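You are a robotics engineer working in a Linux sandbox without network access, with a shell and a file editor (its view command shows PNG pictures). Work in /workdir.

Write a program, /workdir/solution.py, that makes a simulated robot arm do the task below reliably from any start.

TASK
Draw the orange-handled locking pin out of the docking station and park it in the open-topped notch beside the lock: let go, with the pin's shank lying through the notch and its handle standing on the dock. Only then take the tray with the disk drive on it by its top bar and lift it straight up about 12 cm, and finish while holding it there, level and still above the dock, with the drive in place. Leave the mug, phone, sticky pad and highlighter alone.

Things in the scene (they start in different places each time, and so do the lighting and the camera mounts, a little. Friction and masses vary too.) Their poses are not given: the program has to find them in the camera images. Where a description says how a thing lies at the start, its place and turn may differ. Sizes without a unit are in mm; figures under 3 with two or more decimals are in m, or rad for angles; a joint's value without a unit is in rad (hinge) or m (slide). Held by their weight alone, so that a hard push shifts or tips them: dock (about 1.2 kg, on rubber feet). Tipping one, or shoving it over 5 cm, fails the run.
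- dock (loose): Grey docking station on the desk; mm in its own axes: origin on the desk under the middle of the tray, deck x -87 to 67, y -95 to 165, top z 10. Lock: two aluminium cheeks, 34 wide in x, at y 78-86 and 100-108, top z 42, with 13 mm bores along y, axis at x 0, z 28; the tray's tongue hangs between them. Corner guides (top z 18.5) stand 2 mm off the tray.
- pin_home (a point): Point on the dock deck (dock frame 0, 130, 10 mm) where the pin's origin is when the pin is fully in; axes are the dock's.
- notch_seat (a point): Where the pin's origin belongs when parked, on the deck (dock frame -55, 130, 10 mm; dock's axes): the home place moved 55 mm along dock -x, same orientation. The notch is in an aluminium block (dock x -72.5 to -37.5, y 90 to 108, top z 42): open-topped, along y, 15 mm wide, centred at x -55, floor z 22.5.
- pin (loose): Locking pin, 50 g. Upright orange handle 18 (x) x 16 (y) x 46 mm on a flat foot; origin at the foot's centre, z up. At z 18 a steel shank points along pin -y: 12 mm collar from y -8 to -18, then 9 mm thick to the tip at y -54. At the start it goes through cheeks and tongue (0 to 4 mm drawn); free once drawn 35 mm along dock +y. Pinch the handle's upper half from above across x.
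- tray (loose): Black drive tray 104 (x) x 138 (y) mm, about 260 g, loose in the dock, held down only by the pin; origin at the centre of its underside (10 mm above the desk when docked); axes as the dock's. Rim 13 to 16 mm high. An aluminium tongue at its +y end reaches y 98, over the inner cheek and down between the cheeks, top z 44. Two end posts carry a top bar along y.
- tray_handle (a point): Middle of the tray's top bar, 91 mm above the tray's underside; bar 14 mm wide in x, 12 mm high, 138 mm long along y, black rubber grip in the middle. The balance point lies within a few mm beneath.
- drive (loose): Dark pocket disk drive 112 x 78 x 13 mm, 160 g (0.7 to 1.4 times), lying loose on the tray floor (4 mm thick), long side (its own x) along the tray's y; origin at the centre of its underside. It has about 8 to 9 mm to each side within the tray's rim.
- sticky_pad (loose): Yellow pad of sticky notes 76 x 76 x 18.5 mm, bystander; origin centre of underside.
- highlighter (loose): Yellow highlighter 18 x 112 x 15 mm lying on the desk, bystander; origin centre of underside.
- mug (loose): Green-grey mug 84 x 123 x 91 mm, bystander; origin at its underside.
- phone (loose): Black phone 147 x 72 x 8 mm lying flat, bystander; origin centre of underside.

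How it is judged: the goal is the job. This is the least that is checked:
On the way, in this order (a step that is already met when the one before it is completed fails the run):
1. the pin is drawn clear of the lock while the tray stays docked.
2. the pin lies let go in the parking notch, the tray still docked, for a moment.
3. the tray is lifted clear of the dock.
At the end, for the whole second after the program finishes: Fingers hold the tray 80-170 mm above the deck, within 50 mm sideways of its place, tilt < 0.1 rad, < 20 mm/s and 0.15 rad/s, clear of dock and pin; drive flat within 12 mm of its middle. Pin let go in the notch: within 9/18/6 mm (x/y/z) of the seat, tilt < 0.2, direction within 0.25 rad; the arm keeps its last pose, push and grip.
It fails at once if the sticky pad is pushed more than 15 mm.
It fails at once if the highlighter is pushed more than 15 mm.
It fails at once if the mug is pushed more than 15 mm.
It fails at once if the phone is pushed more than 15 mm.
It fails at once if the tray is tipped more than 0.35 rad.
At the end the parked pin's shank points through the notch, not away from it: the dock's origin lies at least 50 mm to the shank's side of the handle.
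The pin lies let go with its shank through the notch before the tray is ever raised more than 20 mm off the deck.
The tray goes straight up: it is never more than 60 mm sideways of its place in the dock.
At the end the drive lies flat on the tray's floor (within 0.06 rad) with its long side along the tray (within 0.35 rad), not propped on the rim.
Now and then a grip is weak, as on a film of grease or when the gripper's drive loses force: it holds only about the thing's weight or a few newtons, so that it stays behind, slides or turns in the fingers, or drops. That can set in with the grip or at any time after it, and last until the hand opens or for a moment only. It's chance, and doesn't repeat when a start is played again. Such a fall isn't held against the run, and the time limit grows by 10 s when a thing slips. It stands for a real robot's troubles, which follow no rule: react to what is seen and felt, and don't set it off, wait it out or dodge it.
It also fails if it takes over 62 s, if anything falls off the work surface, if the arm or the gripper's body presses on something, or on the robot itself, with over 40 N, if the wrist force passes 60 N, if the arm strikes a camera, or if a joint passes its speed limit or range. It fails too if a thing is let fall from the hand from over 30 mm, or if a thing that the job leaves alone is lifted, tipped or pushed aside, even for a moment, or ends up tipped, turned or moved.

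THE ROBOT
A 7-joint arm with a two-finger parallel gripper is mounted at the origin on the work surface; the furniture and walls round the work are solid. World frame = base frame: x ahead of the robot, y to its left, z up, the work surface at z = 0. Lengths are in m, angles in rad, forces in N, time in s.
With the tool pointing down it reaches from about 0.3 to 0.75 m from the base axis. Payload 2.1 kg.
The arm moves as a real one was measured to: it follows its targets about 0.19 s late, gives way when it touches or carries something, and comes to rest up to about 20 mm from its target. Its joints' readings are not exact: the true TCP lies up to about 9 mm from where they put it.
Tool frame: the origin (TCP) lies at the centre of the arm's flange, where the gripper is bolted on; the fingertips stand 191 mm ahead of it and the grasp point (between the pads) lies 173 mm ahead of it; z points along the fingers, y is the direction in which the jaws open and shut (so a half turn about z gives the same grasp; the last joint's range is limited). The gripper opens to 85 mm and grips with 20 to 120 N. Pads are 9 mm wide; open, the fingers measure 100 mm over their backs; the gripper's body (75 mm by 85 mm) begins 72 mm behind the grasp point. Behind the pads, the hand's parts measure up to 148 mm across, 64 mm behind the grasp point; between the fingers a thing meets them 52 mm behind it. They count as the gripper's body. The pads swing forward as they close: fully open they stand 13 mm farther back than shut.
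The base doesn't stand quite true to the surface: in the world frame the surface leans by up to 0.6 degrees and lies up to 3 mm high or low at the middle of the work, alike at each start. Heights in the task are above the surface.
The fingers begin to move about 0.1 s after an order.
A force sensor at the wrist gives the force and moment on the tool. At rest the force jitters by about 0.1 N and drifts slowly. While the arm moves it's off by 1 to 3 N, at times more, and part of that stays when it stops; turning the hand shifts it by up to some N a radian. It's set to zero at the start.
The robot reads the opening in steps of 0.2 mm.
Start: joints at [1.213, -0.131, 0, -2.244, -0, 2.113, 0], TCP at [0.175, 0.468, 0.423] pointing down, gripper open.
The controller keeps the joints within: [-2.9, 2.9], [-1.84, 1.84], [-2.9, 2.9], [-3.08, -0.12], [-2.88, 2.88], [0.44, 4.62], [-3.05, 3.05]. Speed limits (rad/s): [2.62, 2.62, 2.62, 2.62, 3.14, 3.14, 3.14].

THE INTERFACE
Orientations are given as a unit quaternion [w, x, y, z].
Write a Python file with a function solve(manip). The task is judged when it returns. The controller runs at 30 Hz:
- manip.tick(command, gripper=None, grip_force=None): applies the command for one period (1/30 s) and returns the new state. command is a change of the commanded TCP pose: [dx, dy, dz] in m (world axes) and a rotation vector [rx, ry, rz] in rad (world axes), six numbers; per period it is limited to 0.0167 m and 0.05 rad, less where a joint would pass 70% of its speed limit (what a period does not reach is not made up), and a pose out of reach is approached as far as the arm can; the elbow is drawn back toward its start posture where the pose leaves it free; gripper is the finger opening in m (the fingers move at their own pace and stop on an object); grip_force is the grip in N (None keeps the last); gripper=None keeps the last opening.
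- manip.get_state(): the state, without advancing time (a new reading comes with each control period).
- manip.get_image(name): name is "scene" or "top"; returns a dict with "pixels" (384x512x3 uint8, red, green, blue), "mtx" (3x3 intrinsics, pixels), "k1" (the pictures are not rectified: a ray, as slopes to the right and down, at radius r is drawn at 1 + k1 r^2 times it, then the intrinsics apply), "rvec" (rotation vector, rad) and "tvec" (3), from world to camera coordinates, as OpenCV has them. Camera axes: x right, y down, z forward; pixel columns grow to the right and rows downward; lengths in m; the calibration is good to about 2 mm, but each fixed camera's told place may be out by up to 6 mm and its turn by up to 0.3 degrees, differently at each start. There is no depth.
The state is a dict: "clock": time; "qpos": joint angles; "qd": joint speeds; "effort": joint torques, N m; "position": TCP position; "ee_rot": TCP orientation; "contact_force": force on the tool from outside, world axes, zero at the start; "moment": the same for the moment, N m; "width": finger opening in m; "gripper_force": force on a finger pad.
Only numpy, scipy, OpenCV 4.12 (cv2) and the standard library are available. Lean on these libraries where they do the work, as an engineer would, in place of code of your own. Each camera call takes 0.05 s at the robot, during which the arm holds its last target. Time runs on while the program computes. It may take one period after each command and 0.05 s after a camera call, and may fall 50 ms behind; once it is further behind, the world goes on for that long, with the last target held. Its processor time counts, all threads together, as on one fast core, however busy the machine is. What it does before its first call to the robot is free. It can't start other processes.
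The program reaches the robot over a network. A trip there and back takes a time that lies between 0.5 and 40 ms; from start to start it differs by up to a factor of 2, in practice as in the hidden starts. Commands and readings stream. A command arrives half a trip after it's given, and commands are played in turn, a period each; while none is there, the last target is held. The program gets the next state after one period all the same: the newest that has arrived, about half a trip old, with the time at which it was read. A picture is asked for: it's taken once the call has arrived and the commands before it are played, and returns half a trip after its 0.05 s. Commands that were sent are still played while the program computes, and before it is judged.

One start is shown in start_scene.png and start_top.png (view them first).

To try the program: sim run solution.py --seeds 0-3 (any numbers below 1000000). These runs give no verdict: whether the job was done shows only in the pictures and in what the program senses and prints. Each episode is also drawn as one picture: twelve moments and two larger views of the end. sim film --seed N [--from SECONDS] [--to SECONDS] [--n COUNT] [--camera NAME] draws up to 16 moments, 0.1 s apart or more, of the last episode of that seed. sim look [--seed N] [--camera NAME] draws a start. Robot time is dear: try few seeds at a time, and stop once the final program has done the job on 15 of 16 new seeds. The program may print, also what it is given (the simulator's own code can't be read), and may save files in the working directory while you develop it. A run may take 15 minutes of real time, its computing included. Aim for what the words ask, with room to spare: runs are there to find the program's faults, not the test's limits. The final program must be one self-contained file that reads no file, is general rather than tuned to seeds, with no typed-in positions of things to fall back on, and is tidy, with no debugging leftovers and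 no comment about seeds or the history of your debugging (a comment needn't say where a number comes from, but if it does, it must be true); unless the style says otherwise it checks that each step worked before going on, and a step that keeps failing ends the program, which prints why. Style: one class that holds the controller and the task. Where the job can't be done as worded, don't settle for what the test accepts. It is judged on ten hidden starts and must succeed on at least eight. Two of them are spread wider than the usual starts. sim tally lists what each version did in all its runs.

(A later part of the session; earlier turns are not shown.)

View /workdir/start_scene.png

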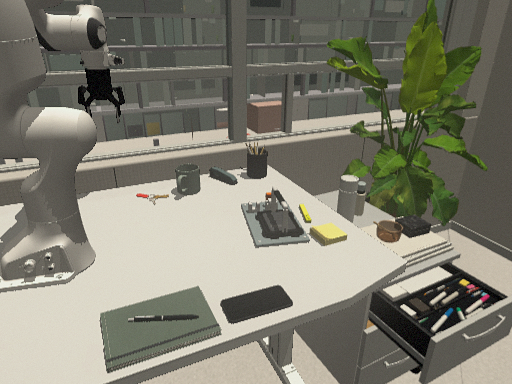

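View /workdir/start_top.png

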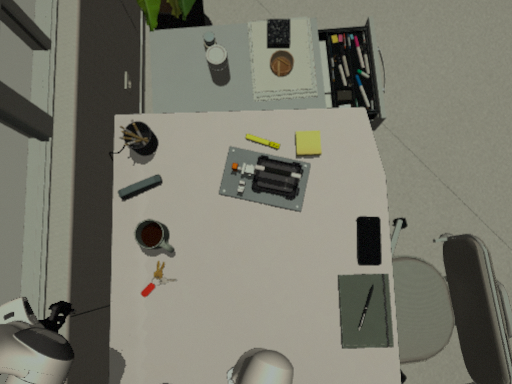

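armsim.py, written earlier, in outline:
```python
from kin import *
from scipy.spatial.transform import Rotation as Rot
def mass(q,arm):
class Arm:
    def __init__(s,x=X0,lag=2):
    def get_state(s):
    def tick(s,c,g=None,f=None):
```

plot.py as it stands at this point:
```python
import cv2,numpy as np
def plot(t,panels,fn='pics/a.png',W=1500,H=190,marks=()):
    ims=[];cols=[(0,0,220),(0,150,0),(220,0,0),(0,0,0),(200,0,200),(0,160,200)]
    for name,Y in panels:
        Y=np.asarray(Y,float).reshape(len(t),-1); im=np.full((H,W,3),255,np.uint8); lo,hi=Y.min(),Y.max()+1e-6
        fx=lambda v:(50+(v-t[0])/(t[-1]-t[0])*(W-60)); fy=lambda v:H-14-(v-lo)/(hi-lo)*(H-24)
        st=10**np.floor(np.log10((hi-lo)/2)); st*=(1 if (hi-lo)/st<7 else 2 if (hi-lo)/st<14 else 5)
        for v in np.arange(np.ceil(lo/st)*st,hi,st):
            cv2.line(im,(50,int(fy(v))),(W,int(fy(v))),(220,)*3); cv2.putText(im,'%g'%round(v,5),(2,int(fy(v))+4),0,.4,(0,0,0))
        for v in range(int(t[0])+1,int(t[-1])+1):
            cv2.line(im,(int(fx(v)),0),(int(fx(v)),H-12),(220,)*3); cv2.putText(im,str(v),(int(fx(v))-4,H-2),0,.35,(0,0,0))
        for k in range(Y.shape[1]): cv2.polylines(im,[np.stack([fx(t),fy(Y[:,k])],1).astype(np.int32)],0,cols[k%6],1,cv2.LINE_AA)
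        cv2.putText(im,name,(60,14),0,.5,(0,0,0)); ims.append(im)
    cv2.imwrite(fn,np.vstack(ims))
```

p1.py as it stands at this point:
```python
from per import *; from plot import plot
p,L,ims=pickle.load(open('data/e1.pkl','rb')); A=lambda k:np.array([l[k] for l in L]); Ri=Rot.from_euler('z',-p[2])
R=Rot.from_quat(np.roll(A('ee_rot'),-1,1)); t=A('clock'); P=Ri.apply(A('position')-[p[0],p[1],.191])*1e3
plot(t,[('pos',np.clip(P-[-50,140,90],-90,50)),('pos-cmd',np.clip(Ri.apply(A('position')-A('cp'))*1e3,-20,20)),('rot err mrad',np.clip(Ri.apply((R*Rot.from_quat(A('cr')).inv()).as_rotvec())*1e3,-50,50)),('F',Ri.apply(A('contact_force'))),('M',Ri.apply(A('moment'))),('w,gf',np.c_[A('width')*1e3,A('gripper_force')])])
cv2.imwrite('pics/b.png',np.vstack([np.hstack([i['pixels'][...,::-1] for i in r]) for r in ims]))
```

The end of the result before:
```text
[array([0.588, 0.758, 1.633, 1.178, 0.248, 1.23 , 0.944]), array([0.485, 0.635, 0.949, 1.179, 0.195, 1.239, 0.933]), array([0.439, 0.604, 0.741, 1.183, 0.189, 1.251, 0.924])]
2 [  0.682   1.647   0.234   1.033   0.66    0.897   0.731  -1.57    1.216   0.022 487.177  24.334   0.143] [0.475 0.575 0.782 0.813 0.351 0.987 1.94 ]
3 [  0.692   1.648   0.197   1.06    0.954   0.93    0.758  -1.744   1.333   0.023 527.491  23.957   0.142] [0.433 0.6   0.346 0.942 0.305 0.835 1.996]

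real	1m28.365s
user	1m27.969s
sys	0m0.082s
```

```bash
cd /workdir; cat > ctl.py <<'E'
from armsim import *
from collections import deque
DT=1/30
class C:
    def __init__(s,m,fr=(.9,1.4,.5,1.0,.6,.65,.45),ki=2.,kp=.2,ke=4.,eps=.002,null=1,dz=.0004):
        s.m=m;s.s=m.get_state();s.read();s.cp=s.s['position'].copy();s.cr=s.rot;s.ref=s.tip.copy();s.rr=s.rot
        s.h=deque([(s.cp,s.cr)]*5,5);s.I=np.zeros(6);s.sl=np.zeros(7);s.fr=np.array(fr);s.k=(ki,kp,ke,eps,null,dz);s.log=[]
    def read(s):
        s.rot=Rot.from_quat(np.roll(s.s['ee_rot'],-1));s.tip=s.s['position']+s.rot.apply([0,0,.191])
    def step(s,tip,R):
        ki,kp,ke,eps,null,dz=s.k
        s.ref,s.rr=tip,R;P=tip-R.apply([0,0,.191]);h=s.h;h.append((P,R))
        d=lambda a,b:np.r_[a[0]-b[0],(a[1]*b[1].inv()).as_rotvec()]
        v=d(h[-1],h[-2])/DT;a=(h[-1][0]-2*h[-2][0]+h[-3][0])/DT**2
        e=d(h[0],(s.s['position'],s.rot));J=jac(s.s['qpos']);Ji=np.linalg.pinv(J);qd=s.s['qd']
        eq=Ji@e;eq-=np.clip(eq,-dz,dz)
        want=Ji@v+ke*eq+null*(qd-Ji@J@qd)
        s.sl=np.clip(s.sl+np.clip(want*DT/eps,-.7,.7),-1,1)
        s.I+=ki*DT*e/(1+(np.linalg.norm(v[:3])/.1)**2)
        K=np.diag(KQ)+J.T@np.diag([420]*3+[12]*3)@J
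        o=J@np.linalg.solve(K,s.fr*s.sl+[0,-1.4,0,.95,0,0,0])+s.I+kp*e+.085*v+np.r_[.009*np.clip(a,-.5,.5),0,0,0]
        n=(P+o[:3],Rot.from_rotvec(o[3:])*R);u=d(n,(s.cp,s.cr));s.cp,s.cr=n
        s.s=s.m.tick(u);s.read();s.log.append(np.r_[s.tip-h[1][0]-h[1][1].apply([0,0,.191]),-e[3:],s.tip,s.sl])
    def go(s,P,R,T,w=.5):
        p0,r0=s.ref,s.rr;n=int(T*30)
        for i in range(1,n+1):
            u=i/n;u=u**3*(10-15*u+6*u*u);s.step(p0+u*(P-p0),Rot.from_rotvec(u*(R*r0.inv()).as_rotvec())*r0)
        for i in range(int(w*30)):s.step(P,R)
X1=np.array([.692,1.648,.5,1.06,.954,.93,.758,-1.744,1.333,.015,527,24,.142])
def run(x,lag,**k):
    c=C(Arm(x,lag),**k);Rd=Rot.from_euler('z',-.3);Rg=Rd*Rot.from_matrix([[0,1,0],[1,0,0],[0,0,-1]]);D=lambda *a:Rd.apply(np.array(a)*1e-3)+[.55,0,0]
    c.go(D(-50,140,150),Rg,2.2,0)
    for a,T in [((-50,140,20),1.2),((-50,115,20),1.5),((-50,135,80),1),((0,130,80),1),((0,130,35),1),((0,172,35),1.5),((0,172,60),.8),((-55,130,60),1.2),((-55,130,35),1.5)]:c.go(D(*a),Rg,T)
    c.go(c.ref,Rg,3);return np.array(c.log)[105:]
if __name__=='__main__':
    from plot import plot
    np.set_printoptions(precision=2,suppress=True,linewidth=170)
    for k in [dict(fr=[0]*7,ki=3),{},dict(ke=0),dict(ke=2),dict(ke=1,eps=.001),dict(ke=2,eps=.001),dict(ke=.5,eps=.0005),dict(ke=1,eps=.001,null=0),dict(ke=1,eps=.001,ki=1),dict(ke=1,eps=.001,kp=0),dict(ke=1,eps=.001,kp=.5),dict(ke=1,eps=.001,ki=3,kp=.4)]:
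        print(k)
        for x,lag in((X0,2),(X1,3),(X0,4)):
            L=run(x,lag,**k)[:,:6]*1e3;print('   ',np.sqrt((L**2).mean(0)),abs(L).max(0),np.ptp(L[-60:,:3],axis=0))
E
export OMP_NUM_THREADS=1; time python3 ctl.py
```

```text
{'fr': [0, 0, 0, 0, 0, 0, 0], 'ki': 3}
    [1.93 1.36 1.51 5.4  6.55 5.93] [ 5.5   4.52  6.41 20.7  22.96 24.18] [0.13 0.9  0.03]
    [1.86 1.03 1.9  6.31 7.63 6.49] [ 6.23  4.2   6.09 26.06 27.49 27.52] [0.03 0.01 0.01]
    [2.22 1.79 3.19 6.57 6.56 6.16] [ 6.49  5.98 10.65 22.86 24.53 25.34] [0. 0. 0.]
{}
    [0.81 0.81 0.98 2.04 0.83 1.03] [2.33 2.63 3.23 5.58 3.1  3.85] [0.14 0.22 1.06]
    [0.63 0.77 0.88 2.95 1.39 1.99] [ 2.53  2.44  2.65 10.36  4.91  7.82] [0.01 0.   0.01]
    [1.2  0.82 1.89 2.43 1.19 1.74] [5.03 2.3  5.79 7.98 5.36 5.35] [1.98 0.34 0.89]
{'ke': 0}
    [1.07 0.96 1.31 2.64 1.32 1.19] [3.65 3.34 5.26 8.51 7.93 3.68] [0.01 0.04 0.01]
    [1.   0.99 1.34 3.88 1.82 2.15] [ 3.72  3.48  4.31 16.09  8.92  8.16] [0.59 0.76 0.43]
    [2.1  1.25 2.82 3.54 4.48 2.24] [ 5.67  3.26  8.54 12.45 13.76  8.16] [0.01 0.07 0.  ]
{'ke': 2}
    [0.87 0.86 0.99 2.14 1.46 1.05] [2.9  2.42 3.18 7.01 5.87 4.14] [0.59 0.08 0.33]
    [0.72 0.76 1.   3.04 1.6  2.04] [ 2.8   2.36  3.6  11.05  6.38  7.47] [0.92 0.55 0.97]
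    [1.37 0.91 2.18 2.71 1.96 1.43] [5.53 2.59 6.76 8.96 8.42 4.07] [3.37 0.6  2.04]
{'ke': 1, 'eps': 0.001}
    [0.94 0.81 1.11 2.46 1.58 1.06] [2.83 2.66 4.72 7.27 6.81 3.81] [0.01 0.   0.01]
    [0.69 0.79 0.97 3.29 1.5  2.34] [ 2.74  2.44  3.28 11.39  5.49  8.81] [0.48 1.51 0.73]
    [1.33 0.91 2.11 2.91 2.03 1.48] [5.3  2.81 6.42 8.99 9.78 4.39] [3.13 0.64 2.16]
{'ke': 2, 'eps': 0.001}
    [0.79 0.77 0.97 2.16 1.01 1.03] [2.44 2.98 3.11 5.94 4.51 3.65] [0.01 0.02 0.01]
    [0.67 0.69 0.84 2.99 1.46 2.15] [2.46 2.39 2.58 9.65 5.43 7.59] [0.01 0.12 0.01]
    [1.12 0.87 1.91 2.55 0.99 1.56] [4.65 2.43 6.32 8.38 5.48 4.2 ] [0.99 0.37 0.89]
{'ke': 0.5, 'eps': 0.0005}
    [0.88 0.84 1.05 2.7  1.51 1.1 ] [2.79 3.   4.45 7.9  7.12 3.72] [0.08 0.4  0.08]
    [0.66 0.84 0.97 3.51 1.51 2.12] [ 2.78  3.11  3.21 13.11  5.28  8.78] [0.12 0.06 0.25]
    [1.31 0.99 2.05 3.21 2.1  1.59] [ 4.84  3.36  6.33  9.15 10.22  4.14] [3.65 1.79 1.67]
{'ke': 1, 'eps': 0.001, 'null': 0}
    [0.89 1.05 1.16 2.63 1.18 2.69] [ 2.93  3.68  4.7   8.99  5.23 13.32] [0.14 0.56 0.04]
    [0.69 0.89 1.14 3.04 1.63 2.27] [ 2.66  3.2   3.38 12.26  6.47  8.36] [0.42 0.22 0.85]
    [1.39 1.21 2.23 3.11 1.77 2.38] [ 5.58  3.53  5.92 11.8   5.9  12.33] [2.64 1.88 2.88]
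{'ke': 1, 'eps': 0.001, 'ki': 1}
    [0.8  0.84 1.05 2.47 1.1  1.08] [2.78 2.63 3.37 6.46 4.69 3.15] [0.03 0.18 0.  ]
    [0.56 0.8  0.83 3.69 1.57 2.15] [ 2.01  2.33  3.2  10.43  5.15  7.7 ] [0.41 0.24 0.71]
    [1.11 0.9  1.66 2.73 1.53 1.63] [4.91 2.73 5.67 7.52 8.72 5.25] [1.62 0.3  1.02]
{'ke': 1, 'eps': 0.001, 'kp': 0}
    [1.2  0.86 1.24 2.66 2.13 1.21] [3.57 2.78 4.93 7.65 7.8  4.17] [0.01 0.03 0.01]
    [0.76 0.93 1.1  3.72 1.73 2.26] [ 2.7   2.72  3.81 13.08  5.64  9.14] [0.2  0.9  0.02]
    [1.33 1.05 2.17 3.28 1.57 1.5 ] [ 5.22  2.93  6.63 10.19  6.52  4.29] [1.01 0.45 2.22]
{'ke': 1, 'eps': 0.001, 'kp': 0.5}
    [0.7  0.71 0.87 1.96 0.82 0.97] [2.73 2.62 4.03 6.43 4.22 4.19] [0.07 0.07 0.09]
    [0.65 0.69 0.88 2.87 1.27 1.97] [2.79 2.47 2.68 9.22 4.98 7.72] [0.55 0.53 0.12]
    [1.55 0.84 2.3  2.82 2.28 1.48] [ 4.33  2.62  7.03  8.47 12.07  4.37] [3.63 0.74 3.45]
{'ke': 1, 'eps': 0.001, 'ki': 3, 'kp': 0.4}
    [0.87 0.76 1.04 2.11 1.23 0.98] [3.17 3.09 5.32 8.06 6.33 3.67] [0.02 0.01 0.01]
    [0.81 0.76 1.04 2.79 1.31 2.3 ] [3.61 2.72 3.6  9.72 5.28 9.04] [0.05 0.19 0.  ]
    [1.79 0.95 2.92 3.46 3.13 1.99] [ 4.62  2.77  8.42 10.95 11.97  6.74] [4.31 1.53 6.1 ]

real	0m36.074s
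user	0m35.730s
sys	0m0.121s
```

```bash
cd /workdir; cat > solution.py <<'E'
"""Draw the dock's locking pin, park it in the notch, then lift the drive tray and hold it.

The top camera finds the dock to about a centimetre, and three light touches then place it in
the arm's own coordinates. Each transfer is guarded by force and grip readings and checked in a
picture; after a slip the thing is set down, found again and taken anew.

Lengths are in mm, except inside the servo, which works in m. A pose is (x, y, z, rx, ry, rz),
with turns about the fixed x, y and z axes in that order.
"""
from collections import deque
from itertools import product

import cv2
import numpy as np
from scipy.optimize import least_squares
from scipy.spatial.transform import Rotation

DT = 1 / 30
TIME_LIMIT = 62.0
ATTEMPTS = 4

# Arm: modified DH rows (a, d, sin alpha), and the impedance and friction that the servo offsets.
LINKS = [(0, .333, 0), (0, 0, -1), (0, .316, 1), (.0825, 0, 1), (-.0825, .384, -1), (0, 0, 1),
         (.088, .107, 1)]
JOINT_STIFFNESS = np.diag([40., 30, 50, 25, 35, 25, 10])
TOOL_STIFFNESS = np.diag([420., 420, 420, 12, 12, 12])
JOINT_FRICTION = np.array([.9, 1.4, .5, 1.0, .6, .65, .45])
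JOINT_SAG = np.array([0, -1.4, 0, .95, 0, 0, 0])
FINGERTIP = np.array([0, 0, .191])
SENSOR_LEVER = .298  # m from the point that moments are taken about to the fingertips
JAWS_ACROSS_X = Rotation.from_matrix([[0, 1, 0], [1, 0, 0], [0, 0, -1]])
PAD_HALF_WIDTH = 4.5
FINGER_THICKNESS = 7.5
CRASH_FORCE = 25.0

# Task geometry, in the dock's axes or the thing's own.
DECK = 10.0
PIN_HOME = np.array([0, 130, DECK])
NOTCH_SEAT = np.array([-55, 130, DECK])
BLOCK_FACE_X = -72.5
BLOCK_FACE_Y = 108.0
SHANK_TIP = np.array([0, -54., 18])
PIN_FREE_Y = 168.0
PIN_NOSE_DOWN = .29  # pitch of a pin that rests on its foot's edge and its tip
PIN_PINCH = np.array([0, 0, 24.])  # fingertips in the pin's frame
BAR = np.array([0, 0, 91.])
BAR_PINCH = np.array([0, 0, 68.])  # fingertips in the tray's frame
PIN_GRIP, TRAY_GRIP = 40.0, 80.0
LIFT = 120.0
TRAVEL_HEIGHT = 140.0

# Box models for matching pictures: (material, x0, x1, y0, y1, z0, z1).
GREY, METAL, BLACK, DARK, ORANGE = range(1, 6)
DOCK_BOXES = [
    (GREY, -87, 67, -95, 165, 2, 10),
    *[(METAL, x - 3, x + 3, y - 3, y + 3, 10, 10.5) for x in (-75, 55) for y in (-80, 150)],
    (METAL, -72.5, -37.5, 90, 108, 10, 22.5),
    *[(METAL, x, x + 10, 90, 108, 22.5, 42) for x in (-72.5, -47.5)],
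    *[(METAL, -17, 17, y, y + 8, 10, 42) for y in (100, 78)],
    *[(BLACK, x, x + 6, y, y + 24, 10, 18.5) for x in (-60, 54) for y in (-62, 38)],
    *[(BLACK, x, x + 24, -77, -71, 10, 18.5) for x in (-42, 18)]]
TRAY_BOXES = [
    (BLACK, -52, 52, -69, 69, 0, 14), (DARK, -39, 39, -56, 56, 14, 17),
    (METAL, -12, 12, 69, 98, 36, 44), (BLACK, -7, 7, -40, 40, 85, 97),
    *[(METAL, -7, 7, y, y + 7, 14, 85) for y in (62, -69)],
    *[(METAL, -7, 7, y, y + 29, 85, 97) for y in (40, -69)]]
PIN_BOXES = [
    (ORANGE, -9, 9, -8, 8, 0, 46), (METAL, -5, 5, -18, -8, 14, 23),
    (METAL, -3.5, 3.5, -54, -18, 15, 22)]
BOXES = {"dock": DOCK_BOXES, "tray": TRAY_BOXES, "pin": PIN_BOXES}
CORNERS = {name: np.array([list(product(b[1:3], b[3:5], b[5:7])) for b in boxes], float)
           for name, boxes in BOXES.items()}
TOP_FACE = [1, 3, 7, 5]
SUBPIXELS = 5


class TrayUnlocker:
    """Servo, perception and task sequence."""

    def __init__(self, manip):
        self.manip = manip
        self.wrenches = deque(maxlen=8)
        self.take_state(manip.get_state())
        self.command = (self.state["position"].copy(), self.hand)
        self.references = deque([self.command] * 5, maxlen=5)
        self.goal_tip, self.goal_hand = self.tip, self.hand
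        self.start_tip = self.tip
        self.integral = np.zeros(6)
        self.friction_sign = np.zeros(7)
        self.opening, self.grip_force = 85.0, PIN_GRIP
        self.grip_reading = None  # width and pad force of the grip when it was made
        self.dock_seen = None  # the dock's pose as the top camera has it
        self.touch_offset = np.zeros(3)  # from the camera's world to the arm's
        self.pin = np.r_[PIN_HOME, 0, 0, 0]  # pin and tray poses are in the dock's frame
        self.tray = np.array([0, 0, DECK, 0, 0, 0])

    # ---------------------------------------------------------------- frames

    @staticmethod
    def turn(pose):
        return Rotation.from_euler("xyz", pose[3:])

    def place(self, pose, points):
        return np.asarray(points, float) @ self.turn(pose).as_matrix().T + pose[:3]

    def pose_through(self, point, place, angles):
        """The pose with these angles that puts a thing's own `point` at `place`."""
        return np.r_[place - Rotation.from_euler("xyz", angles).apply(point), angles]

    def to_arm(self, point):
        return self.place(self.dock_seen, point) + self.touch_offset

    def to_dock(self, point):
        return self.turn(self.dock_seen).inv().apply(point - self.to_arm((0, 0, 0)))

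    # ---------------------------------------------------------------- servo

    def take_state(self, state):
        self.state = state
        self.hand = Rotation.from_quat(np.roll(state["ee_rot"], -1))
        self.tip = 1000 * (state["position"] + self.hand.apply(FINGERTIP))
        self.width = 1000 * state["width"]
        self.wrenches.append(np.r_[state["contact_force"], state["moment"]])

    def jacobian(self):
        frame, frames = np.eye(4), []
        for (a, d, s), angle in zip(LINKS, self.state["qpos"]):
            c, cq, sq = 1 - abs(s), np.cos(angle), np.sin(angle)
            frame = frame @ np.array([[cq, -sq, 0, a], [sq * c, cq * c, -s, -s * d],
                                      [sq * s, cq * s, c, c * d], [0, 0, 0, 1]])
            frames.append(frame[:3])
        axes, origins = np.array(frames)[:, :, 2], np.array(frames)[:, :, 3]
        return np.vstack([np.cross(axes, origins[-1] - origins).T, axes.T])

    @staticmethod
    def difference(a, b):
        return np.r_[a[0] - b[0], (a[1] * b[1].inv()).as_rotvec()]

    def servo(self, tip, hand):
        """Track a fingertip pose for one period, offsetting the arm's lag, sag and friction."""
        self.goal_tip, self.goal_hand = tip, hand
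        flange = tip / 1000 - hand.apply(FINGERTIP)
        past = self.references
        past.append((flange, hand))
        velocity = self.difference(past[-1], past[-2]) / DT
        acceleration = (past[-1][0] - 2 * past[-2][0] + past[-3][0]) / DT ** 2
        error = self.difference(past[0], (self.state["position"], self.hand))

        # Each joint is helped through its friction in the direction in which it has to go.
        jacobian = self.jacobian()
        inverse = np.linalg.pinv(jacobian)
        joint_error = inverse @ error
        joint_error -= np.clip(joint_error, -4e-4, 4e-4)
        elbow_drift = self.state["qd"] - inverse @ jacobian @ self.state["qd"]
        wanted = inverse @ velocity + 4 * joint_error + elbow_drift
        self.friction_sign = np.clip(self.friction_sign + np.clip(25 * wanted, -.7, .7), -1, 1)
        stiffness = JOINT_STIFFNESS + jacobian.T @ TOOL_STIFFNESS @ jacobian
        torque = JOINT_FRICTION * self.friction_sign + JOINT_SAG

        gain = 1.5 / (1 + (np.linalg.norm(velocity[:3]) / .1) ** 2)
        limit = np.repeat([.02, .05], 3)
        self.integral = np.clip(self.integral + gain * DT * error, -limit, limit)
        offset = (jacobian @ np.linalg.solve(stiffness, torque) + self.integral + .4 * error
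                  + .085 * velocity + np.r_[.009 * np.clip(acceleration, -.5, .5), 0, 0, 0])
        target = (flange + offset[:3], Rotation.from_rotvec(offset[3:]) * hand)
        step = self.difference(target, self.command)
        step /= max(1, np.linalg.norm(step[:3]) / .016, np.linalg.norm(step[3:]) / .048)
        self.command = (self.command[0] + step[:3],
                        Rotation.from_rotvec(step[3:]) * self.command[1])
        self.take_state(self.manip.tick(step, self.opening / 1000, self.grip_force))

    def force(self, samples=2):
        """Force on the fingertips in dock axes; the sideways part comes from the quieter moment."""
        wrench = np.mean(list(self.wrenches)[-samples:], axis=0)
        force = [-wrench[4] / SENSOR_LEVER, wrench[3] / SENSOR_LEVER, wrench[2]]
        return self.turn(self.dock_seen).inv().apply(force)

    def wait(self, seconds, stop=None):
        """Hold the pose. False if `stop` cut the wait short."""
        for _ in range(round(seconds / DT)):
            self.servo(self.goal_tip, self.goal_hand)
            if stop and stop():
                return False
        return True

    def settle(self, tolerance=.8, timeout=.8):
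        self.wait(.15)
        self.wait(timeout, lambda: np.linalg.norm(self.tip - self.goal_tip) < tolerance)

    def halt(self):
        """Make the present place the goal, so that the arm stops pressing."""
        flange = self.tip / 1000 - self.goal_hand.apply(FINGERTIP)
        self.references.extend([(flange, self.goal_hand)] * self.references.maxlen)
        self.goal_tip = self.tip

    def move(self, point, turn=None, speed=200.0, stop=None):
        """Take the fingertips straight to a dock point. False if `stop` cut the move short.

        `turn` is the hand's turn in the dock's frame, from pointing down with the jaws across x.
        """
        start, hand = self.goal_tip, self.goal_hand
        shift, swing = self.to_arm(point) - start, np.zeros(3)
        if turn is not None:
            swing = (self.turn(self.dock_seen) * turn * JAWS_ACROSS_X * hand.inv()).as_rotvec()
        distance = np.linalg.norm(shift)
        seconds = max(.3, distance / speed, np.sqrt(distance / 110), np.linalg.norm(swing) / .65)
        for u in np.linspace(0, 1, round(seconds / DT) + 1)[1:]:
            share = u ** 3 * (10 - 15 * u + 6 * u ** 2)
            self.servo(start + share * shift, Rotation.from_rotvec(share * swing) * hand)
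            if -self.state["contact_force"] @ shift > CRASH_FORCE * distance:
                self.halt()
                self.wait(.3)
                raise RuntimeError("the hand ran into something")
            if stop and stop():
                self.halt()
                return False
        return True

    def move_to_height(self, height, **options):
        return self.move(np.r_[self.to_dock(self.goal_tip)[:2], height], **options)

    def touch(self, direction, reach, threshold, speed=15.0):
        """Creep along a dock direction. The fingertips' dock place at contact, or None."""
        self.wait(.3)
        unloaded = self.force(4)
        heading = self.turn(self.dock_seen).apply(direction)
        start, pressed = self.goal_tip, []
        for travel in np.arange(0, reach, speed * DT):
            self.servo(start + travel * heading, self.goal_hand)
            push = (unloaded - self.force(1)) @ direction
            pressed = pressed[-2:] + [self.tip] if push > threshold else []
            if len(pressed) == 3:
                stalled = (pressed[2] - pressed[0]) @ heading < speed * DT
                if stalled or push > 4 * threshold:
                    self.halt()
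                    return self.to_dock(np.mean(pressed, axis=0))
        return None

    def pinch(self, thickness, force):
        """Close the jaws. True if they hold something of about this thickness."""
        self.opening, self.grip_force = 0.0, force
        self.wait(.7)
        self.grip_reading = (self.width, self.state["gripper_force"])
        return abs(self.width - thickness) < 4 and self.state["gripper_force"] > force / 4

    def grip_failing(self):
        width, force = self.grip_reading
        return self.width < width - 3 or self.state["gripper_force"] < force / 3

    def release(self, opening):
        self.opening = opening
        self.wait(1.0, lambda: self.width > opening - 2)

    # ---------------------------------------------------------------- pictures

    @staticmethod
    def project(picture, points):
        pixels, _ = cv2.projectPoints(points.reshape(-1, 3) / 1000, picture["rvec"],
                                      picture["tvec"], picture["mtx"],
                                      np.array([picture["k1"], 0, 0, 0]))
        return pixels.reshape(*points.shape[:-1], 2)

    @staticmethod
    def orange_spots(picture, height):
        """World places of the orange blobs, taken to lie at this height."""
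        hsv = cv2.cvtColor(picture["pixels"], cv2.COLOR_RGB2HSV)
        mask = cv2.inRange(hsv, (4, 160, 60), (21, 255, 255))
        _, _, stats, centres = cv2.connectedComponentsWithStats(mask)
        to_world = cv2.Rodrigues(picture["rvec"])[0].T
        eye = -1000 * to_world @ picture["tvec"]
        spots = []
        for centre in centres[1:][stats[1:, cv2.CC_STAT_AREA] >= 6]:
            slopes = cv2.undistortPoints(centre.reshape(1, 1, 2), picture["mtx"],
                                         np.array([picture["k1"], 0, 0, 0]))
            ray = to_world @ np.r_[slopes.ravel(), 1]
            spots.append(eye + ray * (height - eye[2]) / ray[2])
        return spots

    def corners(self, poses, name):
        own = CORNERS[name] if name == "dock" else self.place(poses[name], CORNERS[name])
        return self.place(poses["dock"], own)

    def window(self, picture, corners, margin=5):
        """The upper left corner and the pixels of the part of a picture round some points."""
        pixels = self.project(picture, corners).reshape(-1, 2)
        size = np.array(picture["pixels"].shape[1::-1])
        low = np.clip(pixels.min(0) - margin, 0, size - 2).astype(int)
        high = np.clip(pixels.max(0) + margin + 1, low + 2, size).astype(int)
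        return low, picture["pixels"][low[1]:high[1], low[0]:high[0]].astype(np.float32)

    def draw(self, picture, window, poses):
        """Oversampled labels of the models: 2m on top of material m, 2m - 1 on its sides."""
        low, seen = window
        corners = np.concatenate([self.corners(poses, name) for name in poses])
        materials = [box[0] for name in poses for box in BOXES[name]]
        outlines = (self.project(picture, corners) - low + .5) * SUBPIXELS - .5
        outlines = np.round(outlines * 16).astype(np.int32)
        labels = np.zeros(np.multiply(seen.shape[:2], SUBPIXELS), np.uint8)
        for i in np.argsort(corners[:, TOP_FACE, 2].mean(1), kind="stable"):
            cv2.fillConvexPoly(labels, cv2.convexHull(outlines[i]), 2 * materials[i] - 1, shift=4)
            cv2.fillConvexPoly(labels, outlines[i, TOP_FACE], 2 * materials[i], shift=4)
        return labels

    def palette(self, picture, poses):
        """The colour that each label has in this picture."""
        window = self.window(picture, np.concatenate([self.corners(poses, n) for n in poses]))
        middle = slice(SUBPIXELS // 2, None, SUBPIXELS)
        labels = self.draw(picture, window, poses)[middle, middle]
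        colours = np.zeros((256, 1, 3), np.uint8)
        for label in np.unique(labels):
            colours[label] = np.median(window[1][labels == label], axis=0)
        return colours

    def mismatch(self, picture, window, colours, poses, blur):
        """The drawn models minus the picture, in grey levels."""
        drawn = cv2.LUT(cv2.merge([self.draw(picture, window, poses)] * 3), colours)
        drawn = cv2.resize(drawn, window[1].shape[1::-1], interpolation=cv2.INTER_AREA)
        return cv2.GaussianBlur(drawn - window[1], (0, 0), blur).ravel().astype(float)

    def match(self, picture, window, colours, poses_of, guess, steps, blur=.6):
        """Fit the parameters of `poses_of` to a picture; `steps` are their finite differences."""
        def residual(x):
            return self.mismatch(picture, window, colours, poses_of(guess + x * steps), blur)

        def slopes(x):
            return np.stack([(residual(x + e) - residual(x - e)) / 2 for e in np.eye(len(x))], 1)

        fit = least_squares(residual, np.zeros(len(steps)), slopes, loss="soft_l1", f_scale=10,
                            x_scale=3, max_nfev=7, ftol=1e-3)
        return guess + fit.x * steps, fit.cost

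    def poses(self, **changes):
        return {"dock": self.dock_seen, "tray": self.tray, "pin": self.pin, **changes}

    def search_dock(self, picture):
        """Rough pose: turn a pattern of tray, metal and deck about each orange blob."""
        patches = [(0, -45, 45, -60, 60, 25, 6), (1, -12, 12, 80, 105, 45, 4),
                   (1, -68, -42, 95, 103, 42, 3), (.55, 28, 58, 85, 150, DECK, 4),
                   (.55, -80, -66, -75, 70, DECK, 4), (.55, -75, -20, 120, 150, DECK, 3)]
        pattern = np.array([(x, y, z, shade) for shade, x0, x1, y0, y1, z, n in patches
                            for x in np.linspace(x0, x1, n) for y in np.linspace(y0, y1, n)])
        shades = (pattern[:, 3] - pattern[:, 3].mean()) / pattern[:, 3].std()
        grey = cv2.cvtColor(picture["pixels"], cv2.COLOR_RGB2GRAY).astype(np.float32)
        best_score, best = .6, None
        for spot, yaw in product(self.orange_spots(picture, DECK + 35),
                                 np.arange(-np.pi, np.pi, .04)):
            pose = self.pose_through((0, PIN_HOME[1] + 2, spot[2]), spot, (0, 0, yaw))
            pixels = self.project(picture, self.place(pose, pattern[None, :, :3]))
            seen = cv2.remap(grey, pixels.astype(np.float32), None, cv2.INTER_LINEAR)[0]
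            score = np.mean(seen * shades) / (seen.std() + 1)
            if score > best_score:
                best_score, best = score, pose
        return best

    def fit_dock(self, picture, pose):
        for blur in (1.2, .6):
            poses = self.poses(dock=pose)
            window = self.window(picture, np.concatenate([self.corners(poses, n) for n in poses]))
            fit, _ = self.match(picture, window, self.palette(picture, poses),
                                lambda x: self.poses(dock=np.r_[x[:2], 0, 0, 0, x[2]]),
                                pose[[0, 1, 5]], (1, 1, .01), blur)
            pose = np.r_[fit[:2], 0, 0, 0, fit[2]]
        return pose

    def fit_pin(self, picture, colours):
        """The pose of a pin that stands upright or nose down on the deck."""
        spots = [self.to_dock(spot + self.touch_offset)
                 for spot in self.orange_spots(picture, DECK + 35)]
        spot = min(spots, key=lambda s: np.linalg.norm(s - self.pin[:3]), default=None)
        if spot is None or np.linalg.norm(spot - self.pin[:3]) > 150:
            raise RuntimeError("the pin is not to be seen at the dock")
        around = spot + np.array(list(product((-55, 55), (-55, 55), (-20, 10))))
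        window = self.window(picture, self.place(self.dock_seen, around), margin=1)
        fits = []
        for pitch in (0, PIN_NOSE_DOWN):
            def poses_of(x, pitch=pitch):
                pose = self.pose_through((0, 0, 35), np.r_[x[:2], 0], (pitch, 0, x[2]))
                pose[2] = DECK + 8 * np.sin(pitch)
                return self.poses(pin=pose)

            guesses = [np.r_[spot[:2], yaw] for yaw in np.linspace(-1.6, 1.6, 17)]
            costs = [np.abs(self.mismatch(picture, window, colours, poses_of(x), 1)).sum()
                     for x in guesses]
            fit, cost = self.match(picture, window, colours, poses_of,
                                   guesses[np.argmin(costs)], (1, 1, .04))
            fits.append((cost, poses_of(fit)["pin"]))
        return min(fits, key=lambda fit: fit[0])[1]

    def fit_tray(self, picture, colours):
        window = self.window(picture, self.corners(self.poses(), "tray"), margin=8)
        fit = self.tray[[0, 1, 5]]
        for blur in (1.5, .6):
            fit, _ = self.match(picture, window, colours,
                                lambda x: self.poses(tray=np.r_[x[:2], DECK, 0, 0, x[2]]),
                                fit, (1, 1, .015), blur)
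        return np.r_[fit[:2], DECK, 0, 0, fit[2]]

    def survey(self):
        """Update the poses of dock, pin and tray from the top camera."""
        picture = self.manip.get_image("top")
        self.dock_seen = self.fit_dock(picture, self.dock_seen)
        colours = self.palette(picture, self.poses())
        self.pin = self.fit_pin(picture, colours)
        self.tray = self.fit_tray(picture, colours)

    def step_aside_and_survey(self):
        """Swing the arm toward its start until it no longer hides the dock, and look."""
        self.move_to_height(TRAVEL_HEIGHT - 40)
        seat = self.to_arm(NOTCH_SEAT)
        bearing = np.arctan2(seat[1], seat[0]) + .5
        radius = np.hypot(*self.start_tip[:2])
        aside = np.array([radius * np.cos(bearing), radius * np.sin(bearing), self.start_tip[2]])
        self.move(self.to_dock(aside), Rotation.identity())
        self.wait(.15)
        self.survey()

    # ---------------------------------------------------------------- task

    def find_dock(self):
        for _ in range(ATTEMPTS):
            self.dock_seen = self.search_dock(self.manip.get_image("top"))
            if self.dock_seen is not None:
                return self.survey()
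        raise RuntimeError("the dock is not to be seen")

    def probe(self, start, direction, expected, threshold):
        """Touch a face of the dock and shift the dock's frame so that it reads as expected."""
        axis = np.abs(direction)
        for _ in range(2):
            self.move(start)
            contact = self.touch(direction, abs(axis @ start - expected) + 22, threshold)
            if contact is not None:
                miss = axis * (axis @ contact - expected)
                self.touch_offset += self.turn(self.dock_seen).apply(miss)
                return
        raise RuntimeError("the fingers do not feel the dock where the camera sees it")

    def feel_dock(self):
        """Touch the deck and two faces of the notch block with the shut fingers."""
        self.opening = 0.0
        self.move((-55, 137, TRAVEL_HEIGHT), Rotation.identity(), speed=230)
        self.probe((-55, 137, DECK + 16), (0, 0, -1), DECK, 2.2)
        self.move_to_height(DECK + 6)
        self.probe((-55, 131, DECK + 6), (0, -1, 0), BLOCK_FACE_Y + PAD_HALF_WIDTH, 1.2)
        self.move((-60, 121, DECK + 12))
        self.move((-100, 119, DECK + 20))
        self.probe((-100, 99, DECK + 20), (1, 0, 0), BLOCK_FACE_X - FINGER_THICKNESS, 1.2)
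        self.move((-88, 105, 70))

    def pin_is_parked(self):
        off = np.abs(self.pin - np.r_[NOTCH_SEAT, 0, 0, 0])
        return off[0] < 6 and off[1] < 9 and off[3] < .1 and off[5] < .2

    def transfer_pin(self):
        """Take the pin from where it lies to the notch and let go. What went wrong, or None."""
        heading = Rotation.from_euler("z", self.pin[5])
        pinch = self.place(self.pin, PIN_PINCH + (0, 0, 11)) - (0, 0, 11)
        upright = self.turn(self.pin).inv() * heading  # the hand's turn that rights the pin
        hold = self.turn(self.pin).inv().apply(pinch - self.pin[:3])
        self.opening = 36.0
        self.move(np.r_[pinch[:2], 70], heading)
        free = self.force(4)
        if not self.move(pinch, speed=45, stop=lambda: self.force()[2] - free[2] > 6):
            return "the fingers landed on something above the pin"
        self.settle()
        free = self.force(4)
        trouble = "no firm grip on the pin"
        if self.pinch(18, PIN_GRIP):
            trouble = self.carry_pin(hold, upright, free)
            self.set_down(DECK + hold[2])
        self.pin[:3] = self.to_dock(self.tip) - hold
        self.release(36)
        return trouble

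    def carry_pin(self, hold, upright, free):
        """Draw the pin, carry it just above the deck and push its shank through the notch."""
        def snagged():
            return self.grip_failing() or np.hypot(*(self.force() - free)[:2]) > 5

        x, y = self.pin[:2]
        seat_x, seat_y = NOTCH_SEAT[:2]
        legs = [("drawing", (x, PIN_FREE_Y, DECK + 1), 25),
                ("carrying", (seat_x, PIN_FREE_Y, DECK + 4), 40),
                ("parking", (seat_x, seat_y, DECK + 4), 25)]
        for name, place, speed in legs:
            if not self.move(place + hold, upright, speed, snagged):
                return f"the pin {'slipped' if self.grip_failing() else 'snagged'} while {name}"
            self.settle()
        return None

    def set_down(self, height):
        """Lower what is held until the fingertips are at this height or it stands."""
        carried = self.force(4)[2]
        self.move_to_height(height, speed=10, stop=lambda: self.force()[2] - carried > 3)
        self.wait(.2)

    def park_pin(self):
        for _ in range(ATTEMPTS):
            trouble = self.transfer_pin()
            self.step_aside_and_survey()
            if self.pin_is_parked():
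                return
            self.report(trouble or "the pin is not in the notch")
        raise RuntimeError("the pin could not be parked")

    def raise_tray(self):
        """Take the tray by its bar and lift it. What went wrong, or None."""
        pinch = self.place(self.tray, BAR_PINCH)
        self.opening = 45.0
        self.move(np.r_[pinch[:2], TRAVEL_HEIGHT], self.turn(self.tray))
        self.move(pinch, speed=60)
        self.settle()
        self.pinch(14, TRAY_GRIP)
        self.move(pinch + (0, 0, 35), speed=25)
        self.move(pinch + (0, 0, LIFT), speed=50)
        self.wait(1.5)
        self.manip.get_image("scene")

    def report(self, text):
        print(f"{self.state['clock']:5.1f} s: {text}")

    def run(self):
        try:
            self.find_dock()
            self.feel_dock()
            self.park_pin()
            self.report("the pin is parked")
            self.raise_tray()
        except RuntimeError as reason:
            self.report(f"giving up: {reason}")


def solve(manip):
    TrayUnlocker(manip).run()
E
cat > dev_tail.py <<'E'

import pickle, time, traceback
np.set_printoptions(precision=2, suppress=True, linewidth=160)
class Tap:
    def __init__(s,m): s.m=m; s.ims=[]; s.tick=m.tick; s.get_state=m.get_state
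    def get_image(s,n):
        i=s.m.get_image(n); s.ims.append((n,s.m.get_state()['clock'],i)); return i
class Dev(TrayUnlocker):
    log=None
    def servo(s,t,h):
        super().servo(t,h); r=s.references[1]
        s.log.append((s.state,s.tip,1000*(r[0]+r[1].apply(FINGERTIP)),(s.hand*r[1].inv()).as_rotvec(),s.integral))
    def survey(s):
        t=time.process_time(); super().survey(); print('%.1f'%s.state['clock'],'survey dock',s.dock_seen[[0,1]],round(s.dock_seen[5],3),'pin',s.pin,'tray',s.tray,'cpu %.2f'%(time.process_time()-t))
    def feel_dock(s):
        super().feel_dock(); print('offset',s.touch_offset)
#HOOK
def solve(m):
    m=Tap(m); d=Dev(m); d.log=[]
    try: d.run()
    except Exception: print(traceback.format_exc())
    fn='/workdir/data/r_%d.pkl'%(time.time_ns()//10**6%10**8); print(fn)
    pickle.dump((d.dock_seen,d.touch_offset,d.log,m.ims),open(fn,'wb'))
E
cat > pl.py <<'E'
import sys,pickle,glob,numpy as np,os; from plot import plot; from scipy.spatial.transform import Rotation as Rot
f=sys.argv[1] if len(sys.argv)>1 and sys.argv[1]!='-' else max(glob.glob('data/r_*'),key=os.path.getmtime)
d,o,L,ims=pickle.load(open(f,'rb'))
if len(sys.argv)>2: L=[l for l in L if float(sys.argv[2])<l[0]['clock']<float(sys.argv[3])]
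A=lambda k:np.array([l[0][k] for l in L]);B=lambda k:np.array([l[k] for l in L]);Ri=Rot.from_euler('z',-d[5]);M=Ri.apply(A('moment'))/.298
plot(A('clock'),[('tip',np.clip(Ri.apply(B(1)-d[:3]-o),-110,200)),('err',np.clip(Ri.apply(B(1)-B(2)),-5,5)),('rot',np.clip(Ri.apply(B(3))*1e3,-25,25)),('F',Ri.apply(A('contact_force'))),('F from M',np.c_[-M[:,1],M[:,0]]),('w,gf',np.c_[A('width')*1e3,A('gripper_force')])])
E
cat solution.py dev_tail.py > dev.py; sim run dev.py --seeds 0; python3 pl.py
```

View /workdir/pics/a.png

```text
seed 0: ran (42.24 s, 0.59 s of it while the program computed)
  peaks (forces smoothed over 0.04 s; joint_speed as a share of its limit): {'wrist_N': 7.39, 'joint_speed': 0.29}
  printed:
    0.0 survey dock [575.78 -10.24] -0.39 pin [ -0.5  132.98  10.     0.     0.     0.02] tray [ 0.06 -0.35 10.    0.    0.   -0.  ] cpu 0.26
    offset [3.53 2.9  4.59]
    17.5 survey dock [575.78 -10.24] -0.39 pin [ -0.65 133.56  10.     0.     0.    -0.03] tray [ 0.06 -0.35 10.    0.    0.   -0.  ] cpu 0.21
     17.5 s: no firm grip on the pin
    31.4 survey dock [575.78 -10.24] -0.39 pin [-54.5  129.94  10.     0.     0.     0.01] tray [ 0.06 -0.37 10.    0.    0.   -0.  ] cpu 0.24
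     31.4 s: the pin is parked
    /workdir/data/r_16748267.pkl
seed 0 drawn, picture: /workdir/pics/film_6_0.png
1 run
```

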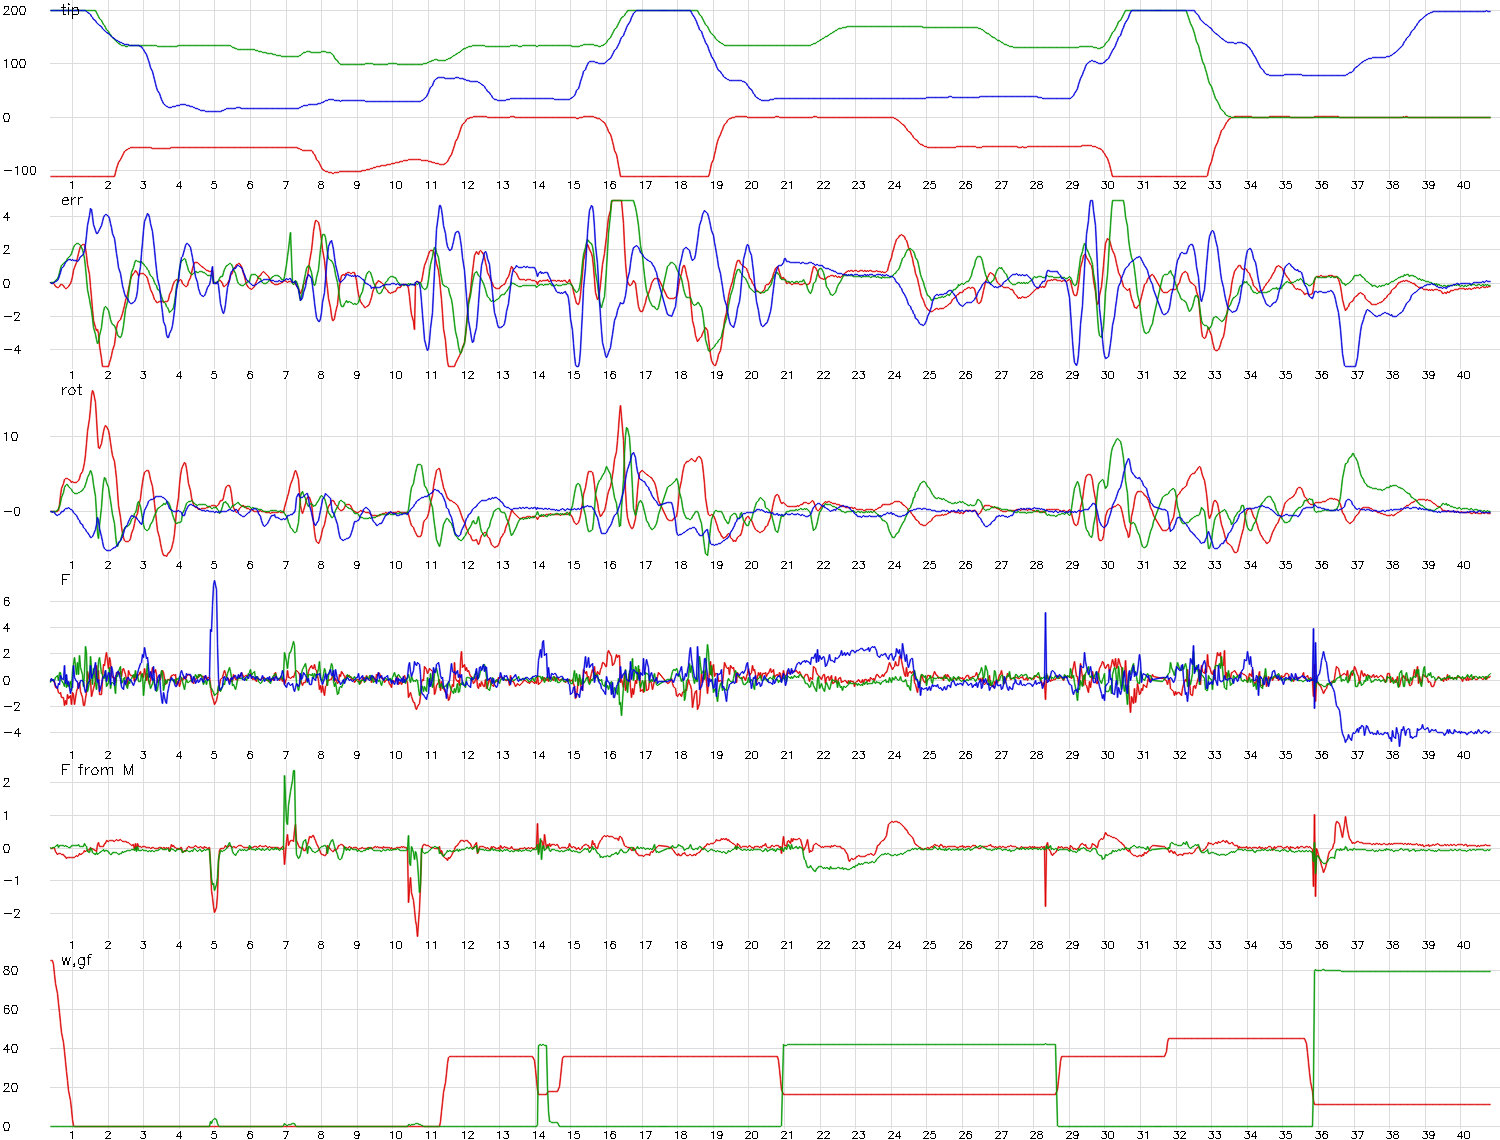

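View /workdir/pics/film_6_0.png

```bash
cd /workdir; cat > im.py <<'E'
import sys,pickle,glob,os,cv2,numpy as np; from solution import *
f=sys.argv[1] if len(sys.argv)>1 else max(glob.glob('data/r_*'),key=os.path.getmtime)
d,o,L,ims=pickle.load(open(f,'rb'));T=[]
for n,t,i in ims:
    c=TrayUnlocker.project(i,(d[:3]+[0,40,70])[None])[0].astype(int)
    a=cv2.resize(i['pixels'][c[1]-60:c[1]+60,c[0]-60:c[0]+60,::-1],None,fx=4,fy=4,interpolation=cv2.INTER_CUBIC);cv2.putText(a,'%.1f'%t,(5,20),0,.6,(0,0,255));T.append(a)
T=T[-9:]
while len(T)%3:T.append(T[0]*0)
cv2.imwrite('pics/b.png',np.vstack([np.hstack(T[k:k+3]) for k in range(0,len(T),3)]))
E
python3 im.py
```

View /workdir/pics/b.png

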